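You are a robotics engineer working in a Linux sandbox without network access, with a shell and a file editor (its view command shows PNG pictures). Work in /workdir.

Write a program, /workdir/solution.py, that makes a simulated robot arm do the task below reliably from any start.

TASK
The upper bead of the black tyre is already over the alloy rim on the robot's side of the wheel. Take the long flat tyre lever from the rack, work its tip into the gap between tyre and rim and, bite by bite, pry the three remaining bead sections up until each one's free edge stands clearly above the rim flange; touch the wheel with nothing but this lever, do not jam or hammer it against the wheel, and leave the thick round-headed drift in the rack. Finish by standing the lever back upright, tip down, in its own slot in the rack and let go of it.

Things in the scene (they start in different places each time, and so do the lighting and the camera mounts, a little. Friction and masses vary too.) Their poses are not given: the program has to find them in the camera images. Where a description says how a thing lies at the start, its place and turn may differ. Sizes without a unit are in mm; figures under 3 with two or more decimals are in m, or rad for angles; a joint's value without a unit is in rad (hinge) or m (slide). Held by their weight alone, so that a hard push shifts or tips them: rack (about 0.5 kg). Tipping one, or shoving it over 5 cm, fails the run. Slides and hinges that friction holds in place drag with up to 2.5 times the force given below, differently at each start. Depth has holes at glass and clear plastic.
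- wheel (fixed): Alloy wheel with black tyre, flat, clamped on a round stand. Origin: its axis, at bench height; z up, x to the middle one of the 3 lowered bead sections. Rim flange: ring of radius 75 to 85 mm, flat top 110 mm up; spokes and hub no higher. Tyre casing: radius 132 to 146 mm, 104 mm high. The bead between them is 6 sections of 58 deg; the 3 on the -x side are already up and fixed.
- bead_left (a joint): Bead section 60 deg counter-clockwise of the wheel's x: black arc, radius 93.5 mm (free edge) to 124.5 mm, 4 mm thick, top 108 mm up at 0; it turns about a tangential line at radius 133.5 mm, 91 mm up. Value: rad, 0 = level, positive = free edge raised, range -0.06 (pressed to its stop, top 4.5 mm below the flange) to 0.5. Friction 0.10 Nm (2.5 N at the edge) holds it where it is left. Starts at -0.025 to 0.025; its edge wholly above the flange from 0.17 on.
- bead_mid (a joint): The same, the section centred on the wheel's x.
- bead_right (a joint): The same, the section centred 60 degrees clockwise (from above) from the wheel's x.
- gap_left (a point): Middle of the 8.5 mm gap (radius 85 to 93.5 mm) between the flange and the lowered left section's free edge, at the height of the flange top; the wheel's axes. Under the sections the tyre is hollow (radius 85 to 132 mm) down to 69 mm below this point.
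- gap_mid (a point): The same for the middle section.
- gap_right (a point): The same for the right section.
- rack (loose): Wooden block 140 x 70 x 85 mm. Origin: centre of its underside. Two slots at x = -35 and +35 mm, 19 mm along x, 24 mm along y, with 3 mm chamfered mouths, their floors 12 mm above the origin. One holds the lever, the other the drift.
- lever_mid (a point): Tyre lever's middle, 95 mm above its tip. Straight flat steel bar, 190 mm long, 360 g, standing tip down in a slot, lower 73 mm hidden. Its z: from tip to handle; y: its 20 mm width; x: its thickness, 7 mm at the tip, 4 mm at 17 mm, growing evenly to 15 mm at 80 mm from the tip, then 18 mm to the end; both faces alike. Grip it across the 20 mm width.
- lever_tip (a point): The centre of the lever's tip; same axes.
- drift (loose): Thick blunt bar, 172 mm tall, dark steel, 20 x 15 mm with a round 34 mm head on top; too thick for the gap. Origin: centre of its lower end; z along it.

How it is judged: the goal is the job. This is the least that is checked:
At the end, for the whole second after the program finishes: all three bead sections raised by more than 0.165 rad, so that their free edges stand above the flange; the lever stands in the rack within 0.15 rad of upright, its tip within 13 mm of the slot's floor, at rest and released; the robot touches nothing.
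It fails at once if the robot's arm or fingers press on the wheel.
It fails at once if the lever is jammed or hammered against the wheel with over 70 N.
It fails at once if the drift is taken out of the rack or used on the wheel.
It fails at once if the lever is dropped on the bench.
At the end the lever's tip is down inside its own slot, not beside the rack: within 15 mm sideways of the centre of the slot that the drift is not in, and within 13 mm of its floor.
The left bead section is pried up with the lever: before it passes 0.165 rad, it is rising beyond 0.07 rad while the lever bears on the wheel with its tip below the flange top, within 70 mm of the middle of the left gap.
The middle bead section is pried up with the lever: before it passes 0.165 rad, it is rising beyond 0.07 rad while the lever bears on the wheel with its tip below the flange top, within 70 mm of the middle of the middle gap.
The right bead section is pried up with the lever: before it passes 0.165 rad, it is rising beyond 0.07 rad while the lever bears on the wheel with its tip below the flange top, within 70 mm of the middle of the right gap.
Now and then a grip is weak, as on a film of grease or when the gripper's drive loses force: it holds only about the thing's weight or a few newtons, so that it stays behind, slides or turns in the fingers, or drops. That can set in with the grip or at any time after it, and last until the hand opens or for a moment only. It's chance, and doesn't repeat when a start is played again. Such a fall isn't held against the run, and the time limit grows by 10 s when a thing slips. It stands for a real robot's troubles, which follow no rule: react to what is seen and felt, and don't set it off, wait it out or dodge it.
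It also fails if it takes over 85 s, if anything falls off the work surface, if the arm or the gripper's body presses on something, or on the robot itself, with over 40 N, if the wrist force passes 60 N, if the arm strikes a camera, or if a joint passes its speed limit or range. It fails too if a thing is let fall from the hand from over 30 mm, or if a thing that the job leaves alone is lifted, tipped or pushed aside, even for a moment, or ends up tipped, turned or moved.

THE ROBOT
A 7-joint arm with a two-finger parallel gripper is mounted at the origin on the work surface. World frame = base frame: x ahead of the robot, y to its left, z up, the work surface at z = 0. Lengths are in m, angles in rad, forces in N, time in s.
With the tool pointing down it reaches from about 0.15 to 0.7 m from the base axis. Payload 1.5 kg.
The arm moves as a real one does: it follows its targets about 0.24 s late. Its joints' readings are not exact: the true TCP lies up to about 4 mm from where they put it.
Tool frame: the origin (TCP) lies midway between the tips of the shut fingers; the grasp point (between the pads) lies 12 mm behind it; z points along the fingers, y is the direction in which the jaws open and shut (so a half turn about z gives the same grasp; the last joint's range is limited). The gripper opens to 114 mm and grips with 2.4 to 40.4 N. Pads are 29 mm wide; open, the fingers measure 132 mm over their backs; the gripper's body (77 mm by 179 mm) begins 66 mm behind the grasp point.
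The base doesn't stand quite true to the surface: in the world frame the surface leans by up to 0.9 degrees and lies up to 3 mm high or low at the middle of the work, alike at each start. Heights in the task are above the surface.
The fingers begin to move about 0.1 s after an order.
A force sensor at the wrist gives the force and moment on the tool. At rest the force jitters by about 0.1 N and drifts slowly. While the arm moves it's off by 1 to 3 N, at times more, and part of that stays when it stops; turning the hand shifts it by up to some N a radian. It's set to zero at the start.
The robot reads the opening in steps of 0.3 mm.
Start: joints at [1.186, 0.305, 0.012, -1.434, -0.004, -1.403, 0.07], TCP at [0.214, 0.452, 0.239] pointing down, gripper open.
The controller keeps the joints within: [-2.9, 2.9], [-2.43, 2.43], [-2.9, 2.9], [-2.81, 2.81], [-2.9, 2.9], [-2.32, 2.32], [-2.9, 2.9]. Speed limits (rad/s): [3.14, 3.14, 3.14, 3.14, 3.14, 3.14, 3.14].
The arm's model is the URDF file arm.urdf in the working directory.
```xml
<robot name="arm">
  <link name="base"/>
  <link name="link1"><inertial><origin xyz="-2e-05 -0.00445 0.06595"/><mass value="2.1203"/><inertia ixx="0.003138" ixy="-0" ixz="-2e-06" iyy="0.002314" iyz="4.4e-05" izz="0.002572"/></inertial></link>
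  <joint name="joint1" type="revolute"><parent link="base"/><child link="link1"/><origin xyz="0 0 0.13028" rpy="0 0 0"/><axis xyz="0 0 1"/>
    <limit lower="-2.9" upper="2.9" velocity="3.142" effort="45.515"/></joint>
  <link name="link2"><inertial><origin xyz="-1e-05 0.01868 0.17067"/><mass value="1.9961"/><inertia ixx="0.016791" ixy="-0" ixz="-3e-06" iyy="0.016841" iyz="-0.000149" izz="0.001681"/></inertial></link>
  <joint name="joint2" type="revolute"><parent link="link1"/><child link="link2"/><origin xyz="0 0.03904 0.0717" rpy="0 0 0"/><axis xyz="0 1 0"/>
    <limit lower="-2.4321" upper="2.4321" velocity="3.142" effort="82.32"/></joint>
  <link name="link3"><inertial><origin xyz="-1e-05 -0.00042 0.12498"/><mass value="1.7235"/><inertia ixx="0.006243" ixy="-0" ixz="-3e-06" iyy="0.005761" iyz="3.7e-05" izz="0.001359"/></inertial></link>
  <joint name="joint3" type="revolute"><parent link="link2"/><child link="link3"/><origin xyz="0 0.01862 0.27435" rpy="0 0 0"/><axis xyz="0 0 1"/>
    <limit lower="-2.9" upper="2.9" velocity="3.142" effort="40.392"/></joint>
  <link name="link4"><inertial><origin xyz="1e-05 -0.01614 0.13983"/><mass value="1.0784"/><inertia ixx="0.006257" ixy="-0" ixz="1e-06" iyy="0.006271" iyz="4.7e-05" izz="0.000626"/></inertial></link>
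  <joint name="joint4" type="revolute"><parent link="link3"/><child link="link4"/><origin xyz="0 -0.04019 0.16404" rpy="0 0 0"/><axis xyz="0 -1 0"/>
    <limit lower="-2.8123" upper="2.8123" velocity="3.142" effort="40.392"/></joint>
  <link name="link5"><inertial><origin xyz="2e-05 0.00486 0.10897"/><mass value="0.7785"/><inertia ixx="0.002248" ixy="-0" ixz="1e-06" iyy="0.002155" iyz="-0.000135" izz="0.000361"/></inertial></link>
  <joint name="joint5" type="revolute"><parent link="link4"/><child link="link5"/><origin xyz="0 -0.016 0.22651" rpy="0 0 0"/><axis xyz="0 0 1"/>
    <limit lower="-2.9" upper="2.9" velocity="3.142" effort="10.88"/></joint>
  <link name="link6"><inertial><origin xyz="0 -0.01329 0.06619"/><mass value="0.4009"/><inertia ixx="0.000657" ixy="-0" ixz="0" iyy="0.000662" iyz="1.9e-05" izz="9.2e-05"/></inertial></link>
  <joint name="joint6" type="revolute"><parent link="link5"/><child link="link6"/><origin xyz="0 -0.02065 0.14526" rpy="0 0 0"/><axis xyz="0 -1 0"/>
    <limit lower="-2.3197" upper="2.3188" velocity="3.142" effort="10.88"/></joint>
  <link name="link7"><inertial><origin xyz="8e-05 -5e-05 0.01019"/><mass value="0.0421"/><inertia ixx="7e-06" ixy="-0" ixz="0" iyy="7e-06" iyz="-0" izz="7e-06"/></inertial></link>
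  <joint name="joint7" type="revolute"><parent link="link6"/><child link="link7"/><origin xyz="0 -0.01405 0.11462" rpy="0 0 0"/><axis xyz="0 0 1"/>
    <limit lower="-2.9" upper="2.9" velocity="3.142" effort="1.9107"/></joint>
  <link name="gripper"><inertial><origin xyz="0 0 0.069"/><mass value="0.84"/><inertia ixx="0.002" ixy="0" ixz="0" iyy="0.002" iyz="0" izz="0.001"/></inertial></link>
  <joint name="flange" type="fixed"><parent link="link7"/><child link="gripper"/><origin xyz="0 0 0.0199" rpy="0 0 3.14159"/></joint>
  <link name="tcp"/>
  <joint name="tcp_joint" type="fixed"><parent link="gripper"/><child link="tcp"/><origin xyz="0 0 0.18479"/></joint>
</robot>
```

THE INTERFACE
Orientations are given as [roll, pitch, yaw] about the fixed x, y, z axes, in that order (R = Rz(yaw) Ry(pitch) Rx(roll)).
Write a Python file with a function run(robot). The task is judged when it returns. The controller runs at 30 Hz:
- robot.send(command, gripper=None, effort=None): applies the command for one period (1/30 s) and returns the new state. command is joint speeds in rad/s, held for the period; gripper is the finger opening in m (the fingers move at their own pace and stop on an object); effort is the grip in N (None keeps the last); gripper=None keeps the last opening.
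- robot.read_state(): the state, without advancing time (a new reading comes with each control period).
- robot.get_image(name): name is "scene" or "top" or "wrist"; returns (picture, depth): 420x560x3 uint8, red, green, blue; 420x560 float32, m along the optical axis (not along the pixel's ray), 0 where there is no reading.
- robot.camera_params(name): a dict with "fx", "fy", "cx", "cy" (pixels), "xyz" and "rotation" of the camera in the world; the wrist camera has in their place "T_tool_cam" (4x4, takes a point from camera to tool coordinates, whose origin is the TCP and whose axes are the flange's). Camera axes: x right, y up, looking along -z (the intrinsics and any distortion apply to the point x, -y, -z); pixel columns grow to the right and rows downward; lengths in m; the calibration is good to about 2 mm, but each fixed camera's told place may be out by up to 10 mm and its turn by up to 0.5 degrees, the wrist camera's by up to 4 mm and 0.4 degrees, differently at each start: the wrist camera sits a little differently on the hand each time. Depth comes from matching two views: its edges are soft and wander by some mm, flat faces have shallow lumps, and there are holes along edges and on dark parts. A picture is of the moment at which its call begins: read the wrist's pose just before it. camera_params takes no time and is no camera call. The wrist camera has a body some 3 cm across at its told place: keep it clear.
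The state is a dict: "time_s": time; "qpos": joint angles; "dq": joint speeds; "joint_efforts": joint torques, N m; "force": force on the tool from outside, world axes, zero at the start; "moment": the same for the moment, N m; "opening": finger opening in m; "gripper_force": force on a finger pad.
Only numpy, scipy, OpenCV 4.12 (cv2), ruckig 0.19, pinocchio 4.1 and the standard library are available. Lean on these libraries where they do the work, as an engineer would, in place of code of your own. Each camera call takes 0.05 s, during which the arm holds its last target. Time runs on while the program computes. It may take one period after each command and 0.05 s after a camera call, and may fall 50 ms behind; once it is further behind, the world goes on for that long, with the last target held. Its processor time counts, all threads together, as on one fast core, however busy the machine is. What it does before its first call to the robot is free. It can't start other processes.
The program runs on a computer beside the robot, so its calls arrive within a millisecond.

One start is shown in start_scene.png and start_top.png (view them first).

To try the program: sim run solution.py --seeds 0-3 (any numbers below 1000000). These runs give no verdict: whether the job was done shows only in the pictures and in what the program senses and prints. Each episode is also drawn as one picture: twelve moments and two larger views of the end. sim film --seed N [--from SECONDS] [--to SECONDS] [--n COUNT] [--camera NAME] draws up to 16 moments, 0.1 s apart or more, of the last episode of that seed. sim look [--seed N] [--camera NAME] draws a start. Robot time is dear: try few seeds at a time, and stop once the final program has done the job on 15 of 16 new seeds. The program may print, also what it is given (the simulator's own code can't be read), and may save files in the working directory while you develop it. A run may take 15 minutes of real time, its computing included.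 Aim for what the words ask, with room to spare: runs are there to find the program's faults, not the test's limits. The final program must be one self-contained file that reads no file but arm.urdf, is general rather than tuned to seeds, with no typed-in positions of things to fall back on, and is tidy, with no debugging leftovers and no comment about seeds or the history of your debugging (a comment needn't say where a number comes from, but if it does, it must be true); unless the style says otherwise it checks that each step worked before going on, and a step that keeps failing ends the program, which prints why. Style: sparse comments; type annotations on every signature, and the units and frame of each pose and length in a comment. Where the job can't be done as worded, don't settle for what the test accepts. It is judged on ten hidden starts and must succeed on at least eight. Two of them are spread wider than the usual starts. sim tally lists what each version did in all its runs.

View /workdir/start_scene.png

View /workdir/start_top.png

```bash
cd /workdir; ls -la; cat arm.urdf | head -50; sim --help; nproc; python3 -V
```

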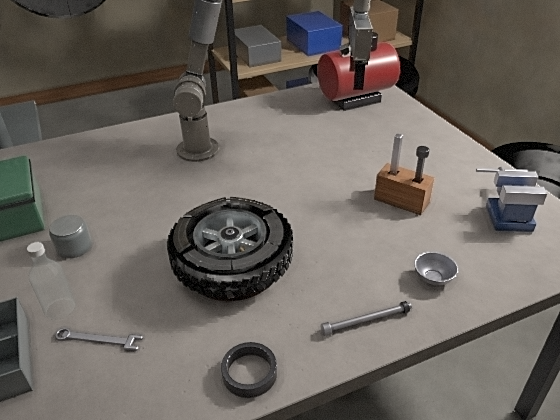

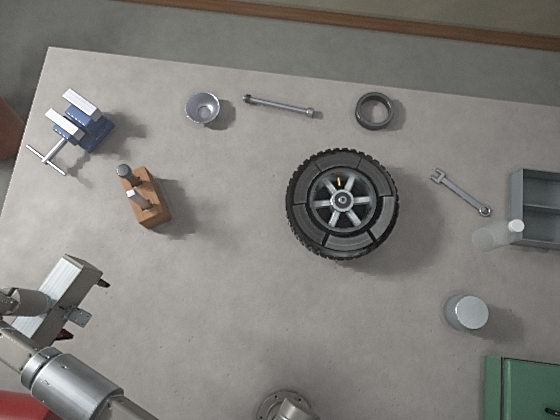

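```text
total 652
drwxr-xr-x  3 agent agent   4096 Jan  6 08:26 .
drwxr-xr-x 23 root  root    4096 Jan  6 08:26 ..
-rw-r--r--  1 agent agent   3461 Jan  1  1970 arm.urdf
drwxr-xr-x  2 agent agent   4096 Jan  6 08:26 pics
-rw-r--r--  1 agent agent 334065 Jan  1  1970 start_scene.png
-rw-r--r--  1 agent agent 311405 Jan  1  1970 start_top.png
<robot name="arm">
  <link name="base"/>
  <link name="link1"><inertial><origin xyz="-2e-05 -0.00445 0.06595"/><mass value="2.1203"/><inertia ixx="0.003138" ixy="-0" ixz="-2e-06" iyy="0.002314" iyz="4.4e-05" izz="0.002572"/></inertial></link>
  <joint name="joint1" type="revolute"><parent link="base"/><child link="link1"/><origin xyz="0 0 0.13028" rpy="0 0 0"/><axis xyz="0 0 1"/>
    <limit lower="-2.9" upper="2.9" velocity="3.142" effort="45.515"/></joint>
  <link name="link2"><inertial><origin xyz="-1e-05 0.01868 0.17067"/><mass value="1.9961"/><inertia ixx="0.016791" ixy="-0" ixz="-3e-06" iyy="0.016841" iyz="-0.000149" izz="0.001681"/></inertial></link>
  <joint name="joint2" type="revolute"><parent link="link1"/><child link="link2"/><origin xyz="0 0.03904 0.0717" rpy="0 0 0"/><axis xyz="0 1 0"/>
    <limit lower="-2.4321" upper="2.4321" velocity="3.142" effort="82.32"/></joint>
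  <link name="link3"><inertial><origin xyz="-1e-05 -0.00042 0.12498"/><mass value="1.7235"/><inertia ixx="0.006243" ixy="-0" ixz="-3e-06" iyy="0.005761" iyz="3.7e-05" izz="0.001359"/></inertial></link>
  <joint name="joint3" type="revolute"><parent link="link2"/><child link="link3"/><origin xyz="0 0.01862 0.27435" rpy="0 0 0"/><axis xyz="0 0 1"/>
    <limit lower="-2.9" upper="2.9" velocity="3.142" effort="40.392"/></joint>
  <link name="link4"><inertial><origin xyz="1e-05 -0.01614 0.13983"/><mass value="1.0784"/><inertia ixx="0.006257" ixy="-0" ixz="1e-06" iyy="0.006271" iyz="4.7e-05" izz="0.000626"/></inertial></link>
  <joint name="joint4" type="revolute"><parent link="link3"/><child link="link4"/><origin xyz="0 -0.04019 0.16404" rpy="0 0 0"/><axis xyz="0 -1 0"/>
    <limit lower="-2.8123" upper="2.8123" velocity="3.142" effort="40.392"/></joint>
  <link name="link5"><inertial><origin xyz="2e-05 0.00486 0.10897"/><mass value="0.7785"/><inertia ixx="0.002248" ixy="-0" ixz="1e-06" iyy="0.002155" iyz="-0.000135" izz="0.000361"/></inertial></link>
  <joint name="joint5" type="revolute"><parent link="link4"/><child link="link5"/><origin xyz="0 -0.016 0.22651" rpy="0 0 0"/><axis xyz="0 0 1"/>
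    <limit lower="-2.9" upper="2.9" velocity="3.142" effort="10.88"/></joint>
  <link name="link6"><inertial><origin xyz="0 -0.01329 0.06619"/><mass value="0.4009"/><inertia ixx="0.000657" ixy="-0" ixz="0" iyy="0.000662" iyz="1.9e-05" izz="9.2e-05"/></inertial></link>
  <joint name="joint6" type="revolute"><parent link="link5"/><child link="link6"/><origin xyz="0 -0.02065 0.14526" rpy="0 0 0"/><axis xyz="0 -1 0"/>
    <limit lower="-2.3197" upper="2.3188" velocity="3.142" effort="10.88"/></joint>
  <link name="link7"><inertial><origin xyz="8e-05 -5e-05 0.01019"/><mass value="0.0421"/><inertia ixx="7e-06" ixy="-0" ixz="0" iyy="7e-06" iyz="-0" izz="7e-06"/></inertial></link>
  <joint name="joint7" type="revolute"><parent link="link6"/><child link="link7"/><origin xyz="0 -0.01405 0.11462" rpy="0 0 0"/><axis xyz="0 0 1"/>
    <limit lower="-2.9" upper="2.9" velocity="3.142" effort="1.9107"/></joint>
  <link name="gripper"><inertial><origin xyz="0 0 0.069"/><mass value="0.84"/><inertia ixx="0.002" ixy="0" ixz="0" iyy="0.002" iyz="0" izz="0.001"/></inertial></link>
  <joint name="flange" type="fixed"><parent link="link7"/><child link="gripper"/><origin xyz="0 0 0.0199" rpy="0 0 3.14159"/></joint>
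  <link name="tcp"/>
  <joint name="tcp_joint" type="fixed"><parent link="gripper"/><child link="tcp"/><origin xyz="0 0 0.18479"/></joint>
</robot>usage: sim [-h] {run,look,film,tally} ...

positional arguments:
  {run,look,film,tally}

options:
  -h, --help            show this help message and exit
4
Python 3.13.15
```

```bash
cd /workdir; for c in run look film tally; do sim $c --help; done; ls pics; sim tally; python3 -c "import matplotlib; print('mpl')"; python3 -c "import PIL; print('pil')"
```

```text
usage: sim run [-h] [--seeds SEEDS] [--film] program

positional arguments:
  program

options:
  -h, --help     show this help message and exit
  --seeds SEEDS
  --film
usage: sim look [-h] [--seed SEED] [--camera CAMERA]

options:
  -h, --help       show this help message and exit
  --seed SEED
  --camera CAMERA
usage: sim film [-h] [--seed SEED] [--from START] [--to STOP] [--n N]
                [--camera CAMERA]

options:
  -h, --help       show this help message and exit
  --seed SEED
  --from START
  --to STOP
  --n N
  --camera CAMERA
usage: sim tally [-h] [program]

positional arguments:
  program

options:
  -h, --help  show this help message and exit
no runs yet
pil
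Traceback (most recent call last):
  File "<string>", line 1, in <module>
    import matplotlib; print('mpl')
    ^^^^^^^^^^^^^^^^^
ModuleNotFoundError: No module named 'matplotlib'
```

```bash
cd /workdir; mkdir -p dev; cat > dev/probe0.py <<'E'
import numpy as np, pickle, time, os
def run(robot):
    d={'state':robot.read_state()}
    for n in ('scene','top','wrist'):
        d[n]=(robot.get_image(n),robot.camera_params(n))
    d['top2']=(robot.get_image('top'),robot.camera_params('top'))
    k=len([f for f in os.listdir('/workdir/dev') if f.startswith('p0_')])
    pickle.dump(d,open(f'/workdir/dev/p0_{time.time_ns()}.pkl','wb'))
    print(d['state'])
    for n in ('scene','top','wrist'): print(n,d[n][1])
E
time sim run dev/probe0.py --seeds 0-5; ls dev pics
```

```text
seed 0: ran (1.5 s)
  peaks (forces smoothed over 0.04 s; joint_speed as a share of its limit): {'wrist_N': 0.6, 'joint_speed': 0.01}
  printed:
    {'time_s': 0.0, 'qpos': array([ 1.18563927e+00,  3.09355491e-01,  1.45534766e-02, -1.43869314e+00,
            1.06544612e-03, -1.40144230e+00,  6.94276209e-02]), 'dq': array([-3.66948503e-03, -7.62045522e-04, -2.16589221e-03,  1.53637612e-06,
            1.17631136e-02,  1.11562580e-02,  1.97102265e-03]), 'joint_efforts': array([  0.12597778, -15.21827164,  -0.42539623,   8.31181127,
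            -0.37674397,  -0.28526885,   0.03840658]), 'force': array([0., 0., 0.]), 'moment': array([-0.00284897, -0.00184282, -0.00428531]), 'gripper_force': 0.0, 'opening': 0.114168}
    scene {'fx': 521.3310820313487, 'fy': 521.3310820313487, 'cx': 280.637284523761, 'cy': 207.30278469066405, 'xyz': array([ 1.41581527, -0.33590714,  0.92168423]), 'rotation': array([ 8.77326928e-01, -3.76024140e-04,  1.16651562e+00])}
    top {'fx': 446.5161793521571, 'fy': 446.5161793521571, 'cx': 287.24576815358773, 'cy': 212.2211025267588, 'xyz': array([0.2503115, 0.0532512, 1.2033256]), 'rotation': array([ 0.23218449, -0.00587162, -1.59780014])}
    wrist {'fx': 419.6855248198621, 'fy': 419.6855248198621, 'cx': 284.8858241020212, 'cy': 207.45028907413914, 'T_tool_cam': array([[ 1.15979410e-03,  9.54861816e-01,  2.97048089e-01,
             8.56678143e-02],
           [ 9.99999099e-01, -1.30816881e-03,  3.00716938e-04,
             7.88367315e-03],
           [ 6.75732169e-04,  2.97047473e-01, -9.54862473e-01,
            -1.64139270e-01],
           [ 0.00000000e+00,  0.00000000e+00,  0.00000000e+00,
             1.00000000e+00]])}
seed 1: ran (1.5 s)
  peaks (forces smoothed over 0.04 s; joint_speed as a share of its limit): {'wrist_N': 0.6, 'joint_speed': 0.01}
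  printed:
    {'time_s': 0.0, 'qpos': array([ 1.18564555e+00,  3.09361249e-01,  1.45447151e-02, -1.43869940e+00,
            1.06722086e-03, -1.40142569e+00,  6.94152030e-02]), 'dq': array([-0.00358277, -0.00054181, -0.00103448,  0.00051456,  0.01183755,
            0.01070612,  0.00214092]), 'joint_efforts': array([  0.1308216 , -15.18222907,  -0.40806925,   8.35471593,
            -0.34463771,  -0.27142597,   0.03784225]), 'force': array([0., 0., 0.]), 'moment': array([ 0.00422879, -0.00967527,  0.00286253]), 'gripper_force': 0.0, 'opening': 0.114168}
    scene {'fx': 521.3310820313487, 'fy': 521.3310820313487, 'cx': 280.637284523761, 'cy': 207.30278469066405, 'xyz': array([ 1.42059718, -0.35651675,  0.87968405]), 'rotation': array([ 0.89969211, -0.00461737,  1.14564472])}
    top {'fx': 446.5161793521571, 'fy': 446.5161793521571, 'cx': 287.24576815358773, 'cy': 212.2211025267588, 'xyz': array([0.22774951, 0.06548735, 1.22096589]), 'rotation': array([ 0.24004713,  0.00414872, -1.60915366])}
    wrist {'fx': 419.6855248198621, 'fy': 419.6855248198621, 'cx': 284.8858241020212, 'cy': 207.45028907413914, 'T_tool_cam': array([[ 1.15979410e-03,  9.54861816e-01,  2.97048089e-01,
             8.56683334e-02],
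           [ 9.99999099e-01, -1.30816881e-03,  3.00716938e-04,
             7.88127544e-03],
           [ 6.75732169e-04,  2.97047473e-01, -9.54862473e-01,
            -1.64144738e-01],
           [ 0.00000000e+00,  0.00000000e+00,  0.00000000e+00,
             1.00000000e+00]])}
seed 2: ran (1.5 s)
  peaks (forces smoothed over 0.04 s; joint_speed as a share of its limit): {'wrist_N': 0.6, 'joint_speed': 0.01}
  printed:
    {'time_s': 0.0, 'qpos': array([ 1.18565401e+00,  3.09361464e-01,  1.45487557e-02, -1.43869373e+00,
            1.06038561e-03, -1.40142065e+00,  6.94193900e-02]), 'dq': array([-0.00270679, -0.0003052 , -0.00131937, -0.0004308 ,  0.01176435,
            0.01040353,  0.00195761]), 'joint_efforts': array([ 1.25327563e-01, -1.52153121e+01, -4.61937733e-01,  8.31141813e+00,
           -3.66869726e-01, -2.82822689e-01, -5.79163558e-04]), 'force': array([0., 0., 0.]), 'moment': array([ 0.001065  ,  0.0055562 , -0.00302611]), 'gripper_force': 0.0, 'opening': 0.114168}
    scene {'fx': 521.3310820313487, 'fy': 521.3310820313487, 'cx': 280.637284523761, 'cy': 207.30278469066405, 'xyz': array([ 1.43395323, -0.32668459,  0.90351796]), 'rotation': array([0.87853991, 0.02051425, 1.17052555])}
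    top {'fx': 446.5161793521571, 'fy': 446.5161793521571, 'cx': 287.24576815358773, 'cy': 212.2211025267588, 'xyz': array([0.24262567, 0.08061415, 1.23070514]), 'rotation': array([ 0.2391231 , -0.00955033, -1.66765509])}
    wrist {'fx': 419.6855248198621, 'fy': 419.6855248198621, 'cx': 284.8858241020212, 'cy': 207.45028907413914, 'T_tool_cam': array([[ 1.15979410e-03,  9.54861816e-01,  2.97048089e-01,
             8.56612494e-02],
           [ 9.99999099e-01, -1.30816881e-03,  3.00716938e-04,
             7.87353114e-03],
           [ 6.75732169e-04,  2.97047473e-01, -9.54862473e-01,
            -1.64149021e-01],
           [ 0.00000000e+00,  0.00000000e+00,  0.00000000e+00,
             1.00000000e+00]])}
seed 3: ran (1.5 s)
  peaks (forces smoothed over 0.04 s; joint_speed as a share of its limit): {'wrist_N': 0.6, 'joint_speed': 0.01}
  printed:
    {'time_s': 0.0, 'qpos': array([ 1.18564792e+00,  3.09360334e-01,  1.45424808e-02, -1.43869444e+00,
            1.07567650e-03, -1.40142900e+00,  6.94213710e-02]), 'dq': array([-0.00301634, -0.00018816, -0.00179179, -0.00029272,  0.01147704,
            0.00989516,  0.00188027]), 'joint_efforts': array([  0.16192017, -15.19992064,  -0.4431203 ,   8.27850215,
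            -0.36780677,  -0.26190267,   0.04536449]), 'force': array([0., 0., 0.]), 'moment': array([-0.00281444, -0.00391258, -0.00598302]), 'gripper_force': 0.0, 'opening': 0.114168}
    scene {'fx': 521.3310820313487, 'fy': 521.3310820313487, 'cx': 280.637284523761, 'cy': 207.30278469066405, 'xyz': array([ 1.43446861, -0.34120786,  0.90521131]), 'rotation': array([0.8757898 , 0.01181523, 1.16919266])}
    top {'fx': 446.5161793521571, 'fy': 446.5161793521571, 'cx': 287.24576815358773, 'cy': 212.2211025267588, 'xyz': array([0.25518887, 0.06406645, 1.2309918 ]), 'rotation': array([ 0.20407491, -0.01923648, -1.48035273])}
    wrist {'fx': 419.6855248198621, 'fy': 419.6855248198621, 'cx': 284.8858241020212, 'cy': 207.45028907413914, 'T_tool_cam': array([[ 1.15979410e-03,  9.54861816e-01,  2.97048089e-01,
             8.56661590e-02],
           [ 9.99999099e-01, -1.30816881e-03,  3.00716938e-04,
             7.88042566e-03],
           [ 6.75732169e-04,  2.97047473e-01, -9.54862473e-01,
            -1.64143040e-01],
           [ 0.00000000e+00,  0.00000000e+00,  0.00000000e+00,
             1.00000000e+00]])}
seed 4: ran (1.5 s)
  peaks (forces smoothed over 0.04 s; joint_speed as a share of its limit): {'wrist_N': 0.6, 'joint_speed': 0.01}
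  printed:
    {'time_s': 0.0, 'qpos': array([ 1.18564703e+00,  3.09361513e-01,  1.45469817e-02, -1.43868941e+00,
            1.06853140e-03, -1.40142943e+00,  6.94077376e-02]), 'dq': array([-0.00324792, -0.00077979, -0.00194701,  0.0001414 ,  0.01170448,
            0.01013719,  0.00187874]), 'joint_efforts': array([ 1.38262067e-01, -1.52444815e+01, -4.56291428e-01,  8.31802792e+00,
           -3.84202982e-01, -2.35373371e-01, -9.31047299e-03]), 'force': array([0., 0., 0.]), 'moment': array([ 0.01111296, -0.00798179,  0.01193404]), 'gripper_force': 0.0, 'opening': 0.114168}
    scene {'fx': 521.3310820313487, 'fy': 521.3310820313487, 'cx': 280.637284523761, 'cy': 207.30278469066405, 'xyz': array([ 1.43159444, -0.31731185,  0.90805189]), 'rotation': array([0.90044397, 0.01508773, 1.17103411])}
    top {'fx': 446.5161793521571, 'fy': 446.5161793521571, 'cx': 287.24576815358773, 'cy': 212.2211025267588, 'xyz': array([0.22961542, 0.05181845, 1.22273627]), 'rotation': array([ 0.2399431 , -0.01247943, -1.49138058])}
    wrist {'fx': 419.6855248198621, 'fy': 419.6855248198621, 'cx': 284.8858241020212, 'cy': 207.45028907413914, 'T_tool_cam': array([[ 1.15979410e-03,  9.54861816e-01,  2.97048089e-01,
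             8.56707581e-02],
           [ 9.99999099e-01, -1.30816881e-03,  3.00716938e-04,
             7.88296937e-03],
           [ 6.75732169e-04,  2.97047473e-01, -9.54862473e-01,
            -1.64145185e-01],
           [ 0.00000000e+00,  0.00000000e+00,  0.00000000e+00,
             1.00000000e+00]])}
seed 5: ran (1.5 s)
  peaks (forces smoothed over 0.04 s; joint_speed as a share of its limit): {'wrist_N': 0.6, 'joint_speed': 0.01}
  printed:
    {'time_s': 0.0, 'qpos': array([ 1.18564839e+00,  3.09354852e-01,  1.45453481e-02, -1.43870402e+00,
            1.06972487e-03, -1.40143732e+00,  6.94058347e-02]), 'dq': array([-3.36733158e-03, -1.04211778e-03, -1.49442793e-03, -7.70814188e-06,
            1.17384359e-02,  9.50804355e-03,  1.53490877e-03]), 'joint_efforts': array([  0.15329534, -15.25323561,  -0.42325784,   8.26191197,
            -0.39070695,  -0.2917738 ,   0.05311501]), 'force': array([0., 0., 0.]), 'moment': array([-0.00093917,  0.00251387,  0.00402976]), 'gripper_force': 0.0, 'opening': 0.114168}
    scene {'fx': 521.3310820313487, 'fy': 521.3310820313487, 'cx': 280.637284523761, 'cy': 207.30278469066405, 'xyz': array([ 1.42415208, -0.34571948,  0.90602885]), 'rotation': array([ 0.88434639, -0.0083403 ,  1.17193133])}
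    top {'fx': 446.5161793521571, 'fy': 446.5161793521571, 'cx': 287.24576815358773, 'cy': 212.2211025267588, 'xyz': array([0.23983808, 0.0759426 , 1.21143771]), 'rotation': array([ 0.23077099, -0.0048745 , -1.67411703])}
    wrist {'fx': 419.6855248198621, 'fy': 419.6855248198621, 'cx': 284.8858241020212, 'cy': 207.45028907413914, 'T_tool_cam': array([[ 1.15979410e-03,  9.54861816e-01,  2.97048089e-01,
             8.56607703e-02],
           [ 9.99999099e-01, -1.30816881e-03,  3.00716938e-04,
             7.87485486e-03],
           [ 6.75732169e-04,  2.97047473e-01, -9.54862473e-01,
            -1.64145666e-01],
           [ 0.00000000e+00,  0.00000000e+00,  0.00000000e+00,
             1.00000000e+00]])}
6 run
dev:
p0_1799224080750303733.pkl
p0_1799224080753716156.pkl
p0_1799224080771451049.pkl
p0_1799224080836810805.pkl
p0_1799224083625379220.pkl
p0_1799224083732445946.pkl
probe0.py

pics:

real	0m6.757s
user	0m0.022s
sys	0m0.004s
```

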